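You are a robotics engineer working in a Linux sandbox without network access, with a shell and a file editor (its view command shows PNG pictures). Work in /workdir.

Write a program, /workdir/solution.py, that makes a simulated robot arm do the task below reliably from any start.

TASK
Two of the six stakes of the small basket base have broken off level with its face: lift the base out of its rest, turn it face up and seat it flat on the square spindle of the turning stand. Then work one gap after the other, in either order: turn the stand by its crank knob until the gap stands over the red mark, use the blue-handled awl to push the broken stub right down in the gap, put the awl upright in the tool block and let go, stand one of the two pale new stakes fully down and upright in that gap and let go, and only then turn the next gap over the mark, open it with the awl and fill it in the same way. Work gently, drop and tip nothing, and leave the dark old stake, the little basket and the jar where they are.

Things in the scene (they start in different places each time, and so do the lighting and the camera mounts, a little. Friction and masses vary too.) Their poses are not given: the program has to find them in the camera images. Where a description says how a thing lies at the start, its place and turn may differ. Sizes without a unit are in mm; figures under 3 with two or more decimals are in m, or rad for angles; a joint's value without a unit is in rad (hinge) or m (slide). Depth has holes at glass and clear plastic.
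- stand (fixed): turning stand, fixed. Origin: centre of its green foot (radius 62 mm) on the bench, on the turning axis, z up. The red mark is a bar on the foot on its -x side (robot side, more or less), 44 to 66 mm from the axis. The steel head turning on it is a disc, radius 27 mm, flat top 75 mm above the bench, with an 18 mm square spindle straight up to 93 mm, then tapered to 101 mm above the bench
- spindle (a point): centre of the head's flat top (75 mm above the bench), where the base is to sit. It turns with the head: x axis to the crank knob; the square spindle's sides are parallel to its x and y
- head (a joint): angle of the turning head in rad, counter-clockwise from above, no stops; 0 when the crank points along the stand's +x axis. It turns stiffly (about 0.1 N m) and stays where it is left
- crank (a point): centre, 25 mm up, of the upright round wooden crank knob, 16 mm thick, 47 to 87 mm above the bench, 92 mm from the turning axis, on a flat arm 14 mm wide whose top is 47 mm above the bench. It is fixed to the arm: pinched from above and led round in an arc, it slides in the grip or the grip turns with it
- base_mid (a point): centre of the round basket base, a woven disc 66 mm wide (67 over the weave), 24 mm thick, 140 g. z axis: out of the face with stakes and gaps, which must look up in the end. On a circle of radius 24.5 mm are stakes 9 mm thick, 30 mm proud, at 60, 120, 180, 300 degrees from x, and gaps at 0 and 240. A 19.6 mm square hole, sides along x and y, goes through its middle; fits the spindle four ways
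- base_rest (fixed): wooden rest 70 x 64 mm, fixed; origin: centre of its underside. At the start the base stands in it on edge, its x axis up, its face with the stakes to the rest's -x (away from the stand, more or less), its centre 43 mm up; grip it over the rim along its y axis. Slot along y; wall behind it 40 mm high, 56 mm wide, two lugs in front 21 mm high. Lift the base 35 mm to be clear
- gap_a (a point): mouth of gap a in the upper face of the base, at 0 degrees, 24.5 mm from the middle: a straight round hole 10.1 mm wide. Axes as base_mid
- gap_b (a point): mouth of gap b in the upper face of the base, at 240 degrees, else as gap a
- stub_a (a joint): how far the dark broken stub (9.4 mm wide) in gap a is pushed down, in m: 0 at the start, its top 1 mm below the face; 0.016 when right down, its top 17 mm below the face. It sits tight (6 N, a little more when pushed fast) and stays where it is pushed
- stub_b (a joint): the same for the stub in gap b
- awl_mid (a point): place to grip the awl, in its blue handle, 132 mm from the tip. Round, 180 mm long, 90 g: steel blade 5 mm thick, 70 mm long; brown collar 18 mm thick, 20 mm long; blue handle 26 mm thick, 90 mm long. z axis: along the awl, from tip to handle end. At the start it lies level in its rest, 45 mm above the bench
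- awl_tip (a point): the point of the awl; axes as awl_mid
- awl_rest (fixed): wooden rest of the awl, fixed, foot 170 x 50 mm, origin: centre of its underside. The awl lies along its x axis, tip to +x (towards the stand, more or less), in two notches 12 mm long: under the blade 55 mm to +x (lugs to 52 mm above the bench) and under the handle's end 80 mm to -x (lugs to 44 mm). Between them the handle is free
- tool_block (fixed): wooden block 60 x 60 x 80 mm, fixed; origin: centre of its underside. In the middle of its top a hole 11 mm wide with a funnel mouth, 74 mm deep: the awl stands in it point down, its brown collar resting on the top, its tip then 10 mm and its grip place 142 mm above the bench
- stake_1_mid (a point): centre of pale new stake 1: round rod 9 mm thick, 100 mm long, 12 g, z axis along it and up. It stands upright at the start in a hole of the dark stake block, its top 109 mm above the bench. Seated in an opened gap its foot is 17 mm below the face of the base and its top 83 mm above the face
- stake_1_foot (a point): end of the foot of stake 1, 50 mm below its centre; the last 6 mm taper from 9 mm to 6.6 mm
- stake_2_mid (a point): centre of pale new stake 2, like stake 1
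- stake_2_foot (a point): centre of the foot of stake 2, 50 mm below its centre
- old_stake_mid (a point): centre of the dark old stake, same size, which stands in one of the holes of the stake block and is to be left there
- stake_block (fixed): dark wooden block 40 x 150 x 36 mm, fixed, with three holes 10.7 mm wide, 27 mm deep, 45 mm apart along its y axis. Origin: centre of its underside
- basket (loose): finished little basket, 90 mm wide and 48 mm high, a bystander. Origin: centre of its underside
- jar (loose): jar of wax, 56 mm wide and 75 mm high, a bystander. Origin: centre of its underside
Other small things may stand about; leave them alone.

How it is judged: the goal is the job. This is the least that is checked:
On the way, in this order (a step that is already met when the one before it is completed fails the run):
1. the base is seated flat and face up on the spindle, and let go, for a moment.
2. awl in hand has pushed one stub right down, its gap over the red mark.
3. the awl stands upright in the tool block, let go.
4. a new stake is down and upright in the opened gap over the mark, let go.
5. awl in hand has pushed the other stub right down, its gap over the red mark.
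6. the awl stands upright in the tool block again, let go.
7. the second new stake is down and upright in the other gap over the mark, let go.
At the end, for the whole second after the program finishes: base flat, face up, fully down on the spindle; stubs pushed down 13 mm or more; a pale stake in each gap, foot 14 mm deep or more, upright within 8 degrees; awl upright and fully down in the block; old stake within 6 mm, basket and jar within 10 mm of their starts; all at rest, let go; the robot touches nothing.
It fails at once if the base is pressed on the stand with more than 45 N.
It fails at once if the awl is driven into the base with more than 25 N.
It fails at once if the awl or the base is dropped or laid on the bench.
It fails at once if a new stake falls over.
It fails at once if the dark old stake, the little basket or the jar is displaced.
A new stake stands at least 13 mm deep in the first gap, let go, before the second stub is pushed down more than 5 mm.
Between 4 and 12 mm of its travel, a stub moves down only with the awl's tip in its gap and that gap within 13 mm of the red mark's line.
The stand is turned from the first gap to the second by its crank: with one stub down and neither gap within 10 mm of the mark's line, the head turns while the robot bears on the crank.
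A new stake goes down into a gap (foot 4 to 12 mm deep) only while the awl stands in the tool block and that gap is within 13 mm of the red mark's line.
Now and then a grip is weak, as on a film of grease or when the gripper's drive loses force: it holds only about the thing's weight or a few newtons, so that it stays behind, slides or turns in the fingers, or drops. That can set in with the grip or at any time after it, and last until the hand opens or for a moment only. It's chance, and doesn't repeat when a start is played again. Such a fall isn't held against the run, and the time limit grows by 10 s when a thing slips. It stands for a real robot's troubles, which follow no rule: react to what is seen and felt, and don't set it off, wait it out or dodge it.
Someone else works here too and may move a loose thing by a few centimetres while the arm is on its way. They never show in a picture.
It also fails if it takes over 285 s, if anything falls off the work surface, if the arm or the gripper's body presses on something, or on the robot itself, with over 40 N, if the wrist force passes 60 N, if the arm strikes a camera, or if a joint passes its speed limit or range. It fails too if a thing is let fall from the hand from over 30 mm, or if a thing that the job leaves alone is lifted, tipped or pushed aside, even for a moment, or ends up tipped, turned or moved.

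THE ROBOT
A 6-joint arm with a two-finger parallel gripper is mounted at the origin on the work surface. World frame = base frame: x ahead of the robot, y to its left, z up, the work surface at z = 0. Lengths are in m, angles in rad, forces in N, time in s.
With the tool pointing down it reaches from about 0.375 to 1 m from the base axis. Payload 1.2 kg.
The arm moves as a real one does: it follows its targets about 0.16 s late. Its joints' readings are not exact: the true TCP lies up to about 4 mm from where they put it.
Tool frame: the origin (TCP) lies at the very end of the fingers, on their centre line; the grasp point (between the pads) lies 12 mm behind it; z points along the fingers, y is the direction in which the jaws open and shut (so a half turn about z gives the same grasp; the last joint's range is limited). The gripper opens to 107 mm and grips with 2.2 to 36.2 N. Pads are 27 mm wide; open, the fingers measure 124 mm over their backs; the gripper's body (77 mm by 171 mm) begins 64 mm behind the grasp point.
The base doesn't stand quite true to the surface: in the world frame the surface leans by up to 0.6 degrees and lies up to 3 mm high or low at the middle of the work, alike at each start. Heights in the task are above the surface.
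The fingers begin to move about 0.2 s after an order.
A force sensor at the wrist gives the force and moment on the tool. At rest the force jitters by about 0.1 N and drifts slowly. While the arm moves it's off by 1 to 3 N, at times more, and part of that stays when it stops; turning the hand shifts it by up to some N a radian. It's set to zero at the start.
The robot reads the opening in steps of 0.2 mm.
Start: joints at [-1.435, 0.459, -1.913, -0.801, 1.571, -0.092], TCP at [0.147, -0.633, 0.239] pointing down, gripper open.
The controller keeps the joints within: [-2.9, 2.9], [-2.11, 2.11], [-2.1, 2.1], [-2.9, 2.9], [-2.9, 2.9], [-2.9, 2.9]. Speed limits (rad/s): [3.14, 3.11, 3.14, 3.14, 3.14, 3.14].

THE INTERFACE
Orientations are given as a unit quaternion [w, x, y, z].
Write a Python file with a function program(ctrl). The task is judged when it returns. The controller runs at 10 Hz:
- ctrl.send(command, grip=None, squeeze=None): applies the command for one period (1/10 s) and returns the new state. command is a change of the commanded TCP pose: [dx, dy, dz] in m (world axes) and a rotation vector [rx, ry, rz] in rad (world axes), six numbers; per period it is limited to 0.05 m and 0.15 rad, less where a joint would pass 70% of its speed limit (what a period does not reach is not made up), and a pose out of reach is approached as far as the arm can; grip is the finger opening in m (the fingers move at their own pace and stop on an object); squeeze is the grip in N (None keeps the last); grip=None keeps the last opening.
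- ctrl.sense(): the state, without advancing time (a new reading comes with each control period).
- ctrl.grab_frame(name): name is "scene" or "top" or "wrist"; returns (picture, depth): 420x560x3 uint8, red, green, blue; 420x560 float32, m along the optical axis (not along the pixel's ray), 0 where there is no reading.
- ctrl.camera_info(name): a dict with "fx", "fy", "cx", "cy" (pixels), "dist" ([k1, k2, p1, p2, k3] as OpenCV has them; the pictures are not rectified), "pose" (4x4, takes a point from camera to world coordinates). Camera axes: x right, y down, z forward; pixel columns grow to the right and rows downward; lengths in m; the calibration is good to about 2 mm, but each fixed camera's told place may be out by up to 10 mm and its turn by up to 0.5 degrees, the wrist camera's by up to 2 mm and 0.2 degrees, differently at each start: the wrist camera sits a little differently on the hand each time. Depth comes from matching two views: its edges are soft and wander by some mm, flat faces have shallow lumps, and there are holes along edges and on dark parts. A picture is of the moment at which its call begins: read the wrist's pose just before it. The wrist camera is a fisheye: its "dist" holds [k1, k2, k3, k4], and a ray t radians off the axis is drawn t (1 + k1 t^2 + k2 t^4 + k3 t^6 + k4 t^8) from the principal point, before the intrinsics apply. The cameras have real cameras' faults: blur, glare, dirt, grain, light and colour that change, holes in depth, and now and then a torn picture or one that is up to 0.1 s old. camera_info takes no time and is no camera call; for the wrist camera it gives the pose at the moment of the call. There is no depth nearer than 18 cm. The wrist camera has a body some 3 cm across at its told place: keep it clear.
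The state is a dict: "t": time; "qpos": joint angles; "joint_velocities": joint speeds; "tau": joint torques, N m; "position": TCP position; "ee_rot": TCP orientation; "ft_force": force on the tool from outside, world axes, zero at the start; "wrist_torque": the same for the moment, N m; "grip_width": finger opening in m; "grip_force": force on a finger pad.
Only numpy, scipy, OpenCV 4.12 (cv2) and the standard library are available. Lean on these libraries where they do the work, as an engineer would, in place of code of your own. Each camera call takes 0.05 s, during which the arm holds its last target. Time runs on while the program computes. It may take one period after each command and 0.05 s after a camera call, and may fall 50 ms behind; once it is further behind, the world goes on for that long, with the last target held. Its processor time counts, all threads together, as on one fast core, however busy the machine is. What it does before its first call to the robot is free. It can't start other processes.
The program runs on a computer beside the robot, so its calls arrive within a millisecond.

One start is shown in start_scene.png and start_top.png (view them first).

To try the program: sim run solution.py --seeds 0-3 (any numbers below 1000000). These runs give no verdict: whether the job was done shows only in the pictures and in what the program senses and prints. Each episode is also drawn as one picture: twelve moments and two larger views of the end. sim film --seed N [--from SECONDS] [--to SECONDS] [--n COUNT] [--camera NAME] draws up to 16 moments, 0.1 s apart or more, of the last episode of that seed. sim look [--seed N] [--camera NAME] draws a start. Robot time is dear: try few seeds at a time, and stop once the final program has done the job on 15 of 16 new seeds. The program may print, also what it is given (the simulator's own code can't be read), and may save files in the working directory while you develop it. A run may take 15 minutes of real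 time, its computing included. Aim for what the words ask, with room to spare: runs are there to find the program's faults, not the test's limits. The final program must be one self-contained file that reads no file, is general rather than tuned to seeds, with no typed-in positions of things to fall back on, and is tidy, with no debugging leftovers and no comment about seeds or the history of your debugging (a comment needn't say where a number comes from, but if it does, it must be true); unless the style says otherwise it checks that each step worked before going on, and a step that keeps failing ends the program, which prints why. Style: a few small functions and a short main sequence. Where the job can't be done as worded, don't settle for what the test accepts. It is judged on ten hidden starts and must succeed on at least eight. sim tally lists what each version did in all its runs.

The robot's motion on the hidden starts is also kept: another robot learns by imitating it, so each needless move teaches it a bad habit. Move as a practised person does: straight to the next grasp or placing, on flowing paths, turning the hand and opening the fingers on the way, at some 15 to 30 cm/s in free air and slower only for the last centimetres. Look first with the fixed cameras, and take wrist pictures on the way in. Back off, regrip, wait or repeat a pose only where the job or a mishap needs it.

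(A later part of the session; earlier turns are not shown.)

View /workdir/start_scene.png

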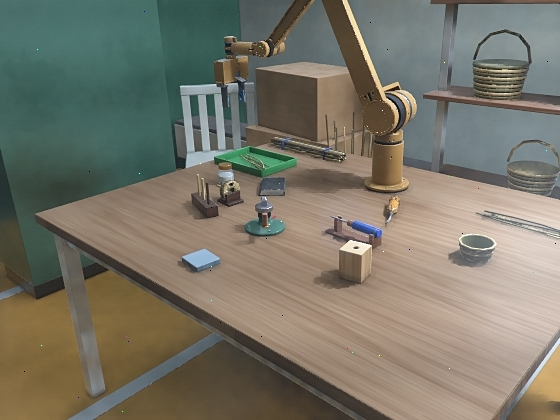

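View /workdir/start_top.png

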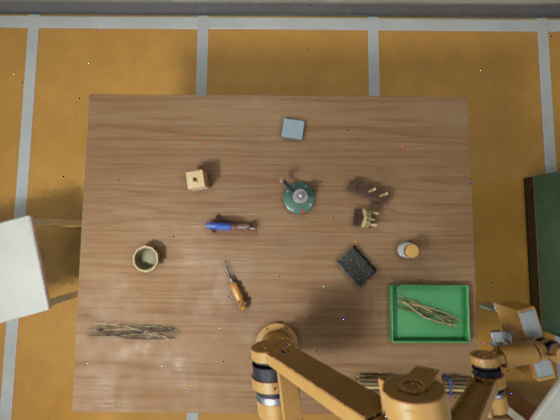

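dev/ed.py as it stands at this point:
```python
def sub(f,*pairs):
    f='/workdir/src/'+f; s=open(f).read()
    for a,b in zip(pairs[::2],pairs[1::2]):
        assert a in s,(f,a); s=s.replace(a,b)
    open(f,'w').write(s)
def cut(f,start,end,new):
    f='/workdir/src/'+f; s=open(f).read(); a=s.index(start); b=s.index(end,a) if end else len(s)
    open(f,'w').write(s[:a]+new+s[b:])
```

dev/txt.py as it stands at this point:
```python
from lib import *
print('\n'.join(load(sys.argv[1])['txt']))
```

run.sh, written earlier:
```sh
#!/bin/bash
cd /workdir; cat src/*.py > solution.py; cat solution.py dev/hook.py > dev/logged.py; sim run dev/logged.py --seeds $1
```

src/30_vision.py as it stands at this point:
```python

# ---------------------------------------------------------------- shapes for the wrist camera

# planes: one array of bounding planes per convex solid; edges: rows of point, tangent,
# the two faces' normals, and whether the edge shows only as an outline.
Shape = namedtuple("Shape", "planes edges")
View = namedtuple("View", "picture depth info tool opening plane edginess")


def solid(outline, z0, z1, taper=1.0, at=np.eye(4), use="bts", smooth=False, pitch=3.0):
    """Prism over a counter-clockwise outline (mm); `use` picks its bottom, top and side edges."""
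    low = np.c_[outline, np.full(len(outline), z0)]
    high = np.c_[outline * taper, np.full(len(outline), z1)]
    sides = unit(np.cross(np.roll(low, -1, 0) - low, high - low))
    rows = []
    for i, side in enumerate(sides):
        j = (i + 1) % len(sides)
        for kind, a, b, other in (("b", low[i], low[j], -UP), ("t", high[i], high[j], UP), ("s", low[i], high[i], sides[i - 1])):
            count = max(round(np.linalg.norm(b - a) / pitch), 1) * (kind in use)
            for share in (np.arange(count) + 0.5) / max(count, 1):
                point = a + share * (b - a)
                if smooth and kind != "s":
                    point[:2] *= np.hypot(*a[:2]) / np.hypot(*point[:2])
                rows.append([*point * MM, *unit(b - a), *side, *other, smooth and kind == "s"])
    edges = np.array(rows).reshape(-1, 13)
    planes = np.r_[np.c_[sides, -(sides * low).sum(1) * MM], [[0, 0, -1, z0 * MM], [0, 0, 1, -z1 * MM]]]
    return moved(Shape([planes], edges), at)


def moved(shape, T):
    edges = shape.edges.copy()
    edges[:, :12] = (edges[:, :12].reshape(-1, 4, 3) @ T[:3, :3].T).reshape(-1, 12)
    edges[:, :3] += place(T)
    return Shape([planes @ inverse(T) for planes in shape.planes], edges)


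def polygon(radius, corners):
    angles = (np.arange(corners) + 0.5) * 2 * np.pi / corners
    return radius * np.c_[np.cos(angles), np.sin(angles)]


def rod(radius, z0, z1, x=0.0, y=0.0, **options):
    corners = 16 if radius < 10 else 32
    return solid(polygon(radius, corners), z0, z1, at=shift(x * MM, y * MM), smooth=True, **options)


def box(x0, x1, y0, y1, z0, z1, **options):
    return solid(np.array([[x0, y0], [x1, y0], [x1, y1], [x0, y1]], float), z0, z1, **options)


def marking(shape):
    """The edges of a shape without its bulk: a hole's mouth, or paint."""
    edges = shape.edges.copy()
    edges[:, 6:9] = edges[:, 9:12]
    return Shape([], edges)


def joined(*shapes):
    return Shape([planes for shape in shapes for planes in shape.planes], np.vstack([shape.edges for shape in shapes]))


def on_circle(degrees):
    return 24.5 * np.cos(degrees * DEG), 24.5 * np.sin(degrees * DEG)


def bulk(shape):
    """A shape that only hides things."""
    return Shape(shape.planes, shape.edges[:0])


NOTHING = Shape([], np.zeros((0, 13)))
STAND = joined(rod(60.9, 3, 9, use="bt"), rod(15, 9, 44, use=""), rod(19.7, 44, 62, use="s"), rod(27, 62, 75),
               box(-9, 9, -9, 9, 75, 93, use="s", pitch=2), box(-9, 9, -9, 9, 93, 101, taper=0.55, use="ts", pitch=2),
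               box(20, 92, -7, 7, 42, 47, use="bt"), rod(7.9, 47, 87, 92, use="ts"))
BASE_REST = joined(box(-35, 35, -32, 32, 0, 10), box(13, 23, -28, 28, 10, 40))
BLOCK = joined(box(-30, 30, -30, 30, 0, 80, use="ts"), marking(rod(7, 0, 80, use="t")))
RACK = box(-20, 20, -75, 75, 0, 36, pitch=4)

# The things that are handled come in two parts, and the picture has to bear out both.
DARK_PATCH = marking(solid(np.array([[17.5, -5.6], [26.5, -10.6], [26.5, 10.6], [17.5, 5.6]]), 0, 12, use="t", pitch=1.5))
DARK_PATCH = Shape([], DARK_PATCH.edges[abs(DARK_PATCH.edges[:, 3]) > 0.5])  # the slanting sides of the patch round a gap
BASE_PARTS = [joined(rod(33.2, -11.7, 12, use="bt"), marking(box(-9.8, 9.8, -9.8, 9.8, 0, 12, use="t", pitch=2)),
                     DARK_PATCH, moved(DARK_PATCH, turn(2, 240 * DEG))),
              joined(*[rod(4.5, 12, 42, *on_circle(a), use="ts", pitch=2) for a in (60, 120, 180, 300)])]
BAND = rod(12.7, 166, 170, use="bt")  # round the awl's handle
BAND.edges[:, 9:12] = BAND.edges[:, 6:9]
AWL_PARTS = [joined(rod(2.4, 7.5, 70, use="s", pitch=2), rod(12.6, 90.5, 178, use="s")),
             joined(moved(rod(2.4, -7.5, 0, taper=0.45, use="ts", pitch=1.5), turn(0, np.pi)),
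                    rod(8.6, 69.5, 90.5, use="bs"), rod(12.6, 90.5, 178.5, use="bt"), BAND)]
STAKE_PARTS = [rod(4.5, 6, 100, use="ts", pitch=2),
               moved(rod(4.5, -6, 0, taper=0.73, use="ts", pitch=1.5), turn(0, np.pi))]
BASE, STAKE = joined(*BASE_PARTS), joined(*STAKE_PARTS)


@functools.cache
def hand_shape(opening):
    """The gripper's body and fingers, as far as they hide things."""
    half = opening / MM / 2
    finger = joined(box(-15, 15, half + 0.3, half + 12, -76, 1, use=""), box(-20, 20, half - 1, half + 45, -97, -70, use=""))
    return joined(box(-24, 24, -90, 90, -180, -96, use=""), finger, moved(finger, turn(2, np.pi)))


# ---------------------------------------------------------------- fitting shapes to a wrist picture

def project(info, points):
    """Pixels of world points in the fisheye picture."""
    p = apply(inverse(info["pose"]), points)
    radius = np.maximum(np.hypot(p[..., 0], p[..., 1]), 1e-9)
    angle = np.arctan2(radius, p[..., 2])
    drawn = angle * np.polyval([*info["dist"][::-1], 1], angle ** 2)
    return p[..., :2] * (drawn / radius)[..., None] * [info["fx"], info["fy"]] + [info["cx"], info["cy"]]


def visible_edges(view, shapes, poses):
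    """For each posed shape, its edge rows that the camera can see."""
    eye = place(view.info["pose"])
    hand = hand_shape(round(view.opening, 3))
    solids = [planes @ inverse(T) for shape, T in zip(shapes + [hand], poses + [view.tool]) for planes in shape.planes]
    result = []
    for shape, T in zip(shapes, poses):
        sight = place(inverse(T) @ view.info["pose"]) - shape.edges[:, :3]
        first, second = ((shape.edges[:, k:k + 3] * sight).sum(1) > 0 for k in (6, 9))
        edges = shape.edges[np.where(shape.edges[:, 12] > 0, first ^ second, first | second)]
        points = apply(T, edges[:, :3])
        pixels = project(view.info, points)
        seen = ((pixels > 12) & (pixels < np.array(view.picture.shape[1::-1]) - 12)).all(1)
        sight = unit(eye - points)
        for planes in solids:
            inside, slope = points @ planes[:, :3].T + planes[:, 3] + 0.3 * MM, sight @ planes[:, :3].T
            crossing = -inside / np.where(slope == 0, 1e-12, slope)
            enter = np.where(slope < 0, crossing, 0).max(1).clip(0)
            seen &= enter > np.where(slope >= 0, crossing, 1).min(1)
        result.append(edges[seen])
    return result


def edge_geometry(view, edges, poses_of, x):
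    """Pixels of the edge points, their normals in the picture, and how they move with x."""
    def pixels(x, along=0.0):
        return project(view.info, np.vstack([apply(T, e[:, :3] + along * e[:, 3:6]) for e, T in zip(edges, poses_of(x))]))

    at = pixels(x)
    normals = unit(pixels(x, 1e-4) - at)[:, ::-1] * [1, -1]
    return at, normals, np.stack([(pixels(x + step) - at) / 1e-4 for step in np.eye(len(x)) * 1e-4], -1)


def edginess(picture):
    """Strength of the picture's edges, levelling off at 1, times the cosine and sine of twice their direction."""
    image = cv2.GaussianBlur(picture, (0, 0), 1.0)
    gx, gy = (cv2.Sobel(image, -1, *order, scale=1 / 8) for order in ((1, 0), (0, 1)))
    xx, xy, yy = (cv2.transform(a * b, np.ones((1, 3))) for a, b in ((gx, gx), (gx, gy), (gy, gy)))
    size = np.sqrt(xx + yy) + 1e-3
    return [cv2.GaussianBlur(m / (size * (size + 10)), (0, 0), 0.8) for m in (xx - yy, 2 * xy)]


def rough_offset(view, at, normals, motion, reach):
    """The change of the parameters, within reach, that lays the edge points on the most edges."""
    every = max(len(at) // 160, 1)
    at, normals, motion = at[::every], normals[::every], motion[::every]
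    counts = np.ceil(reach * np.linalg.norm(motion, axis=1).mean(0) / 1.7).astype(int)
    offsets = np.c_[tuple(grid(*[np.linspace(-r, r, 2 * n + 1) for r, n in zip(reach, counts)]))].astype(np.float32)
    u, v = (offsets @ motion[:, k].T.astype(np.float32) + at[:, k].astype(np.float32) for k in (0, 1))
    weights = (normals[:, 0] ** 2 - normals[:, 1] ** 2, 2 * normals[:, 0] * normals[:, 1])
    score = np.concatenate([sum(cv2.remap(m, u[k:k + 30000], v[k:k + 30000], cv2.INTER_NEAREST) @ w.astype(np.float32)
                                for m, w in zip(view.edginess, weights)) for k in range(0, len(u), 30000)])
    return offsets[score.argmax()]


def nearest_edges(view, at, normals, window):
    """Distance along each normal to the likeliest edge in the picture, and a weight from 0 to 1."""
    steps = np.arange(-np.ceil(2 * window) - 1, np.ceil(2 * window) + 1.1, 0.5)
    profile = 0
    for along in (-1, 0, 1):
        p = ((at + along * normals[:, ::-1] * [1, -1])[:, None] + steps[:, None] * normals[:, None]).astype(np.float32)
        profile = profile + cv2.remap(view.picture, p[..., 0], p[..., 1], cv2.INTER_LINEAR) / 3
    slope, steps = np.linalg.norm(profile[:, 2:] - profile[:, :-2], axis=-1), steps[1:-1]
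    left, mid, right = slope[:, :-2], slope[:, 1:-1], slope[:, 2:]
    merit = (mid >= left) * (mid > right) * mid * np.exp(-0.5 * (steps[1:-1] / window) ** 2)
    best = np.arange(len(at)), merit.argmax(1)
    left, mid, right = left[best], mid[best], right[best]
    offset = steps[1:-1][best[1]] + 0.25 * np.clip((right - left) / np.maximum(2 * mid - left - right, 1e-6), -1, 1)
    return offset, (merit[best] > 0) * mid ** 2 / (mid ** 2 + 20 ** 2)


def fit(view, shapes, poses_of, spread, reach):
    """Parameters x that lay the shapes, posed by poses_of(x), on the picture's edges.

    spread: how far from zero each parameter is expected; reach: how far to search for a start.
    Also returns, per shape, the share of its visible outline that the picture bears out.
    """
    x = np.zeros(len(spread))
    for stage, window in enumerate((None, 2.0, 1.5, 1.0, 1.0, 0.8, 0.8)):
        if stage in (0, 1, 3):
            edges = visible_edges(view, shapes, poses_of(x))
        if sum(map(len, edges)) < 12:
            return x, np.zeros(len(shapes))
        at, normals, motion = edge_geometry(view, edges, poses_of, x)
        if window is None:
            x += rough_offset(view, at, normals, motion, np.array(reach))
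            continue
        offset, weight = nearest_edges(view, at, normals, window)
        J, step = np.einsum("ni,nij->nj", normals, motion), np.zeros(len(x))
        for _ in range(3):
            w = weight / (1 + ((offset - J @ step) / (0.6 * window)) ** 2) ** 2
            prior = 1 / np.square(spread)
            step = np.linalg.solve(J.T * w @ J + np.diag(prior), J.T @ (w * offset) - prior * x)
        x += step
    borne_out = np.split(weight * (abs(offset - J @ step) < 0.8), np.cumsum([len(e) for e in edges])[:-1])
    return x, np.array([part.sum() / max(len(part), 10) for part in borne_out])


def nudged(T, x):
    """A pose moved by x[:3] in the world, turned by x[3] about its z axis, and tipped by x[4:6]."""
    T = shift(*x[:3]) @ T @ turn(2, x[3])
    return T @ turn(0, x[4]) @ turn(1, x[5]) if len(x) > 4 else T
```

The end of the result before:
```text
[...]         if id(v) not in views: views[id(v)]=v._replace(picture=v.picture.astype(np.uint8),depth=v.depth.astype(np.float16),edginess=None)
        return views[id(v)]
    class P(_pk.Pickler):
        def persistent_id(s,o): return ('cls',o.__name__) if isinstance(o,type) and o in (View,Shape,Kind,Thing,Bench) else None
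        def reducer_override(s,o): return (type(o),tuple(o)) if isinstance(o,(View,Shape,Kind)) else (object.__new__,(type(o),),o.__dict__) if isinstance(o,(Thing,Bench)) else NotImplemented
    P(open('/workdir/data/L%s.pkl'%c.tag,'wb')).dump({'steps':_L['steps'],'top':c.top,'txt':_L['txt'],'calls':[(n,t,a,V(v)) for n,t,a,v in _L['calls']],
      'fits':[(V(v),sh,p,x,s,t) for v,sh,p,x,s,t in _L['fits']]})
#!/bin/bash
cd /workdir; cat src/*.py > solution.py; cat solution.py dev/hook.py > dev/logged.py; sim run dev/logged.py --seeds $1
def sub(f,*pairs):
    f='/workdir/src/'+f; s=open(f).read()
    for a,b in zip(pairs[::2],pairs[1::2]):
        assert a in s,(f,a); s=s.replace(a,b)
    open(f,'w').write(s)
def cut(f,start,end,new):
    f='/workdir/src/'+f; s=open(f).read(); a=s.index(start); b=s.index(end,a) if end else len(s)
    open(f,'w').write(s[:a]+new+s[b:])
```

```bash
cd /workdir/dev && python -c "
from ed import *
sub('30_vision.py','rod(12.7, 166, 170,','rod(13.3, 167, 171.3,','rod(12.6, 90.5, 178.5, use','rod(12.6, 90.5, 178.2, use')
" && cd .. && dev/run.sh 9-12
```

```text
seed 9: ran (74.08 s, 0.63 s of it while the program computed)
  peaks (forces smoothed over 0.04 s; joint_speed as a share of its limit): {'wrist_N': 13.55, 'joint_speed': 0.51}
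  printed:
    72.8 Both gaps are filled.
    [base_in_rest x2] base:25.0/24.9(2,13N) awl:17.3/-0.1(1,15N) awl:68.4/68.4(2,9N) stake:17.0/16.9(2,11N) awl:18.6/1.2(2,15N) awl:69.4/69.4(2,11N) stake:16.7/16.6(1,8N)
    LOG 983200 weak 0
seed 10: ran (78.13 s, 0.38 s of it while the program computed)
  peaks (forces smoothed over 0.04 s; joint_speed as a share of its limit): {'wrist_N': 16.01, 'joint_speed': 0.51}
  printed:
    76.8 Both gaps are filled.
    [base_in_rest x2] base:25.6/25.5(3,15N) awl:17.7/0.6(1,16N) awl:69.4/69.4(3,11N) stake:17.6/17.6(1,11N) awl:18.0/0.8(2,17N) awl:69.3/69.3(1,11N) stake:17.1/17.0(1,8N)
    LOG 405936 weak 0
seed 11: ran (84.68 s, 1.28 s of it while the program computed)
  peaks (forces smoothed over 0.04 s; joint_speed as a share of its limit): {'wrist_N': 25.26, 'joint_speed': 0.45}
  printed:
    83.4 Both gaps are filled.
    [base_in_rest x2] base:24.0/23.7(7,16N) awl:16.6/-0.6(1,16N) awl:68.3/68.3(3,11N) [held x28] stake:-12.8/-17.0(3,24N) [held x10] stake:17.7/17.6(1,11N) [held x28] awl:18.3/1.0(1,15N) awl:69.8/69.8(2,8N) stake:16.4/16.3(1,11N)
    LOG 173386 weak 27 7.5:17.4N/66.0 7.6:17.2N/66.0 7.7:17.2N/66.0 7.8:17.2N/66.0 7.9:17.2N/66.0 8.0:17.2N/66.0 8.1:17.2N/66.0 8.2:17.2N/66.0
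seed 12: ran (79.26 s, 1.16 s of it while the program computed)
  peaks (forces smoothed over 0.04 s; joint_speed as a share of its limit): {'wrist_N': 14.83, 'joint_speed': 0.41}
  printed:
    38.6 fill_gap: the new stake slipped out of the fingers
    78.0 Both gaps are filled.
    [base_in_rest x2] [held x28] base:26.4/26.3(4,16N) awl:18.3/1.0(1,15N) awl:69.3/69.3(2,11N) stake:17.5/17.4(1,12N) awl:18.8/1.9(1,14N) awl:70.1/70.0(1,9N) stake:17.5/17.5(1,12N)
    LOG 436655 weak 13 7.0:13.1N/66.0 7.2:11.1N/66.0 7.2:11.1N/66.0 38.1:0.9N/8.0 38.2:0.8N/8.0 38.3:0.8N/8.0 38.4:0.8N/8.0 38.5:0.4N/7.6
seed 9 drawn, picture: /workdir/pics/film_64_9.png
seed 10 drawn, picture: /workdir/pics/film_64_10.png
seed 11 drawn, picture: /workdir/pics/film_64_11.png
seed 12 drawn, picture: /workdir/pics/film_64_12.png
4 run
```

```bash
cd /workdir && export OMP_NUM_THREADS=1; python dev/txt.py 173386; python dev/txt.py 436655; cat dev/show.py dev/steps.py
```

View /workdir/pics/film_64_12.png

```text
3.7   see_stand [ 2.31 -4.55 -0.03 -4.73  0.    0.    0.  ] [0.78 0.   0.  ]
3.7   see_base_in_rest [  8.68   6.12  -0.07 -58.76  -0.06  -0.21  -4.18  -2.95  -0.09] [0.5  0.89 0.85]
3.7   see_base_in_rest [ 2.31 -4.55 -0.03 -4.73  0.    0.    0.  ] [0.78 0.   0.  ]
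8.6   see_held [-0.39  1.63 -0.61 -7.71 -1.1   0.5 ] [0.86 0.85]
8.6   see_stand [ -6.62  -2.46   0.21 -27.77   0.     0.     0.  ] [0.69 0.   0.  ]
11.1 press base:24.0/23.7(7,16N)
15.3   see_stand [  2.78  -0.51  -0.04  16.16   0.1   -0.22 -31.24] [0.58 0.72 0.  ]
23.0   see_awl_in_rest [-0.87 -8.04  0.03 -8.05] [0.75 0.6 ]
26.9   see_held [ 0.11  1.23  0.58 -1.48 -2.84  3.37] [0.9  0.85]
26.9   see_stand [-3.16  7.72 -0.04 33.1  -0.06 -0.09  2.75] [0.72 0.79 0.  ]
30.0 press awl:16.6/-0.6(1,16N)
32.3   see_held [ 0.05  0.17 -0.08 -0.46  0.47 -0.48] [0.9  0.78]
32.3   see_block [ -4.06  -6.35   0.12 -93.37] [0.83 0.  ]
35.2 press awl:68.3/68.3(3,11N)
38.2   see_stake_in_rack [ -5.09   1.12  -0.04 -71.11  -4.35  -1.95] [0.78 0.85 0.72 0.84]
41.4   see_held [ 0.03  0.33  0.81 -0.01  0.01 -0.02] [0.62 0.29]
41.4   see_held [ 0.09 -0.06  1.8  12.44 -0.8   0.88] [0.8  0.75]
41.4   see_stand [  2.    -1.85  -0.04 -11.83  -0.06  -0.19   9.42] [0.65 0.86 0.  ]
43.4 press stake:-12.8/-17.0(3,24N)
46.4   see_held [ 0.01  0.33 -0.01 -5.07 -0.4   0.13] [0.46 0.18]
46.4   see_held [  0.46   0.79   0.07 -21.38  -1.42   0.69] [0.76 0.95]
46.4   see_stand [-1.14 -0.65  0.09  3.14  0.01 -0.01  3.37] [0.72 0.85 0.  ]
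49.4 press stake:17.7/17.6(1,11N)
53.4   see_stand [ -0.48   0.3   -0.05  22.64  -0.08   0.06 -18.02] [0.69 0.71 0.  ]
59.6   see_awl_in_block [ 6.62 -6.46  0.19  8.61  0.71 -0.02  2.82 -0.54] [0.85 0.9  0.74]
63.4   see_held [-0.09  1.87  0.16  1.69  0.76 -0.44] [0.43 0.61]
63.4   see_held [-0.48  1.98  0.37  3.61  1.47 -3.4 ] [0.45 0.62]
63.4   see_stand [ 3.78 -6.75  0.07 17.42  0.15  0.   19.21] [0.73 0.77 0.  ]
66.9 press awl:18.3/1.0(1,15N)
69.2   see_held [-0.11 -0.2  -0.16  3.43  1.33 -0.82] [0.76 0.67]
69.2   see_block [ 0.32 -1.09  0.16 -3.23] [0.78 0.  ]
72.2 press awl:69.8/69.8(2,8N)
75.8   see_stake_in_rack [ 1.79 -5.19 -0.09  0.64 -2.68 -2.24] [0.59 0.85 0.59]
79.3   see_held [-0.02  1.5   0.85  1.09  0.43 -0.04] [0.89 0.95]
79.3   see_stand [ 0.18  2.17 -0.08 -9.02  0.15  0.3   8.69] [0.68 0.81 0.  ]
82.1 press stake:16.4/16.3(1,11N)
83.4 Both gaps are filled.
5.4   see_stand [ -4.35  -3.49  -0.13 -21.86   0.     0.     0.  ] [0.69 0.   0.  ]
5.4   see_base_in_rest [-2.06 -3.99 -0.03  0.29  0.22 -0.32 -2.77  3.46 -0.58] [0.3  0.54 0.74]
5.4   see_base_in_rest [ -4.35  -3.49  -0.13 -21.86   0.     0.     0.  ] [0.69 0.   0.  ]
9.7   see_held [ 0.13 -1.85 -0.13  9.71 -0.46 -0.46] [0.31 0.48]
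9.7   see_held [ 10.77   0.78   2.39 -80.65  -0.09  -0.64] [0.78 0.78]
9.7   see_stand [ -2.07   3.53  -0.25 -13.68   0.     0.     0.  ] [0.52 0.   0.  ]
12.8 press base:26.4/26.3(4,16N)
15.7   see_stand [ 2.03 -1.2  -0.21 -9.42  0.31 -0.15 -0.92] [0.51 0.66 0.  ]
21.4   see_awl_in_rest [-2.08 -8.28  0.01 31.05] [0.69 0.54]
25.1   see_held [-0.08  1.07 -0.26  1.67 -0.48  0.94] [0.66 0.57]
25.1   see_stand [-4.28  1.62 -0.09  6.21  0.19  0.   -5.47] [0.6  0.79 0.  ]
28.2 press awl:18.3/1.0(1,15N)
30.5   see_held [-0.04  0.03 -0.04  0.38 -0.34  0.64] [0.81 0.68]
30.5   see_block [-8.14 -6.08 -0.21  3.86] [0.58 0.  ]
33.5 press awl:69.3/69.3(2,11N)
36.4   see_stake_in_rack [-4.81  2.67 -0.13  9.91  0.36  0.67] [0.44 0.49 0.47 0.73]
38.6 fill_gap: the new stake slipped out of the fingers
39.6   see_stake_in_rack [ 0.13  0.18 -0.19 -2.32 -3.56  1.76] [0.45 0.62 0.57 0.75]
42.9   see_held [-0.    0.66  0.22  0.86 -1.13  0.15] [0.75 0.46]
42.9   see_stand [ 3.33 -1.71 -0.14 -6.28  0.09 -0.1   8.03] [0.63 0.81 0.  ]
46.0 press stake:17.5/17.4(1,12N)
48.5   see_stand [ 0.02  1.02 -0.17 -3.82  0.23  0.06  2.25] [0.67 0.71 0.  ]
54.2   see_awl_in_block [ 1.72 -2.32 -0.03 -8.24 -0.04  2.17 -5.12  2.97] [0.63 0.95 0.63]
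58.0   see_held [-0.05  0.76 -0.27  0.28  2.32 -1.39] [0.58 0.51]
58.0   see_stand [ -3.8   -0.94  -0.06  -7.17  -0.07  -0.01 -20.64] [0.6 0.8 0. ]
61.0 press awl:18.8/1.9(1,14N)
63.4   see_held [ 0.01  0.12  0.28 -0.89  1.43 -0.85] [0.87 0.65]
63.4   see_block [-0.18 -0.02 -0.06  2.18] [0.6 0. ]
66.5 press awl:70.1/70.0(1,9N)
69.8   see_stake_in_rack [ 1.46  0.21 -0.12 -2.22  1.75  0.49] [0.48 0.52 0.8 ]
73.6   see_held [ 0.03  0.48 -0.14 -0.12 -1.6   0.15] [0.76 0.81]
73.6   see_stand [  2.9    0.22  -0.15 -15.86  -0.13   0.02  14.76] [0.56 0.8  0.  ]
76.7 press stake:17.5/17.5(1,12N)
78.0 Both gaps are filled.
from lib import *
d=load(sys.argv[1]); ims=[]
sel=[int(a) for a in sys.argv[2:]]
for i,(v,sh,p,x,s,t) in enumerate(d['fits']):
    if sel and i not in sel: continue
    for plain in ((0,1) if sel else (0,)):
        im=overlay(v,sh,p,480 if sel else 400,plain=plain); cv2.putText(im,'%d t=%.1f'%(i,t),(3,14),0,.5,(255,255,255),2); ims.append(im)
sheet(ims,4 if sel else 5)
from lib import *
d=load(sys.argv[1]);c=np.array([.14676,-.63308,.2384])
for cmd,k,s in d['steps']:
    c=c+cmd[:3]
    if float(sys.argv[2])<=s['t']<=float(sys.argv[3]): print('%.2f'%s['t'],(s['position']*1e3).round(1),'lead',((c-s['position'])*1e3).round(1),'F',s['ft_force'].round(1),'M',s['wrist_torque'],'w %.1f gf %.1f'%(s['grip_width']*1e3,s['grip_force']))
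```

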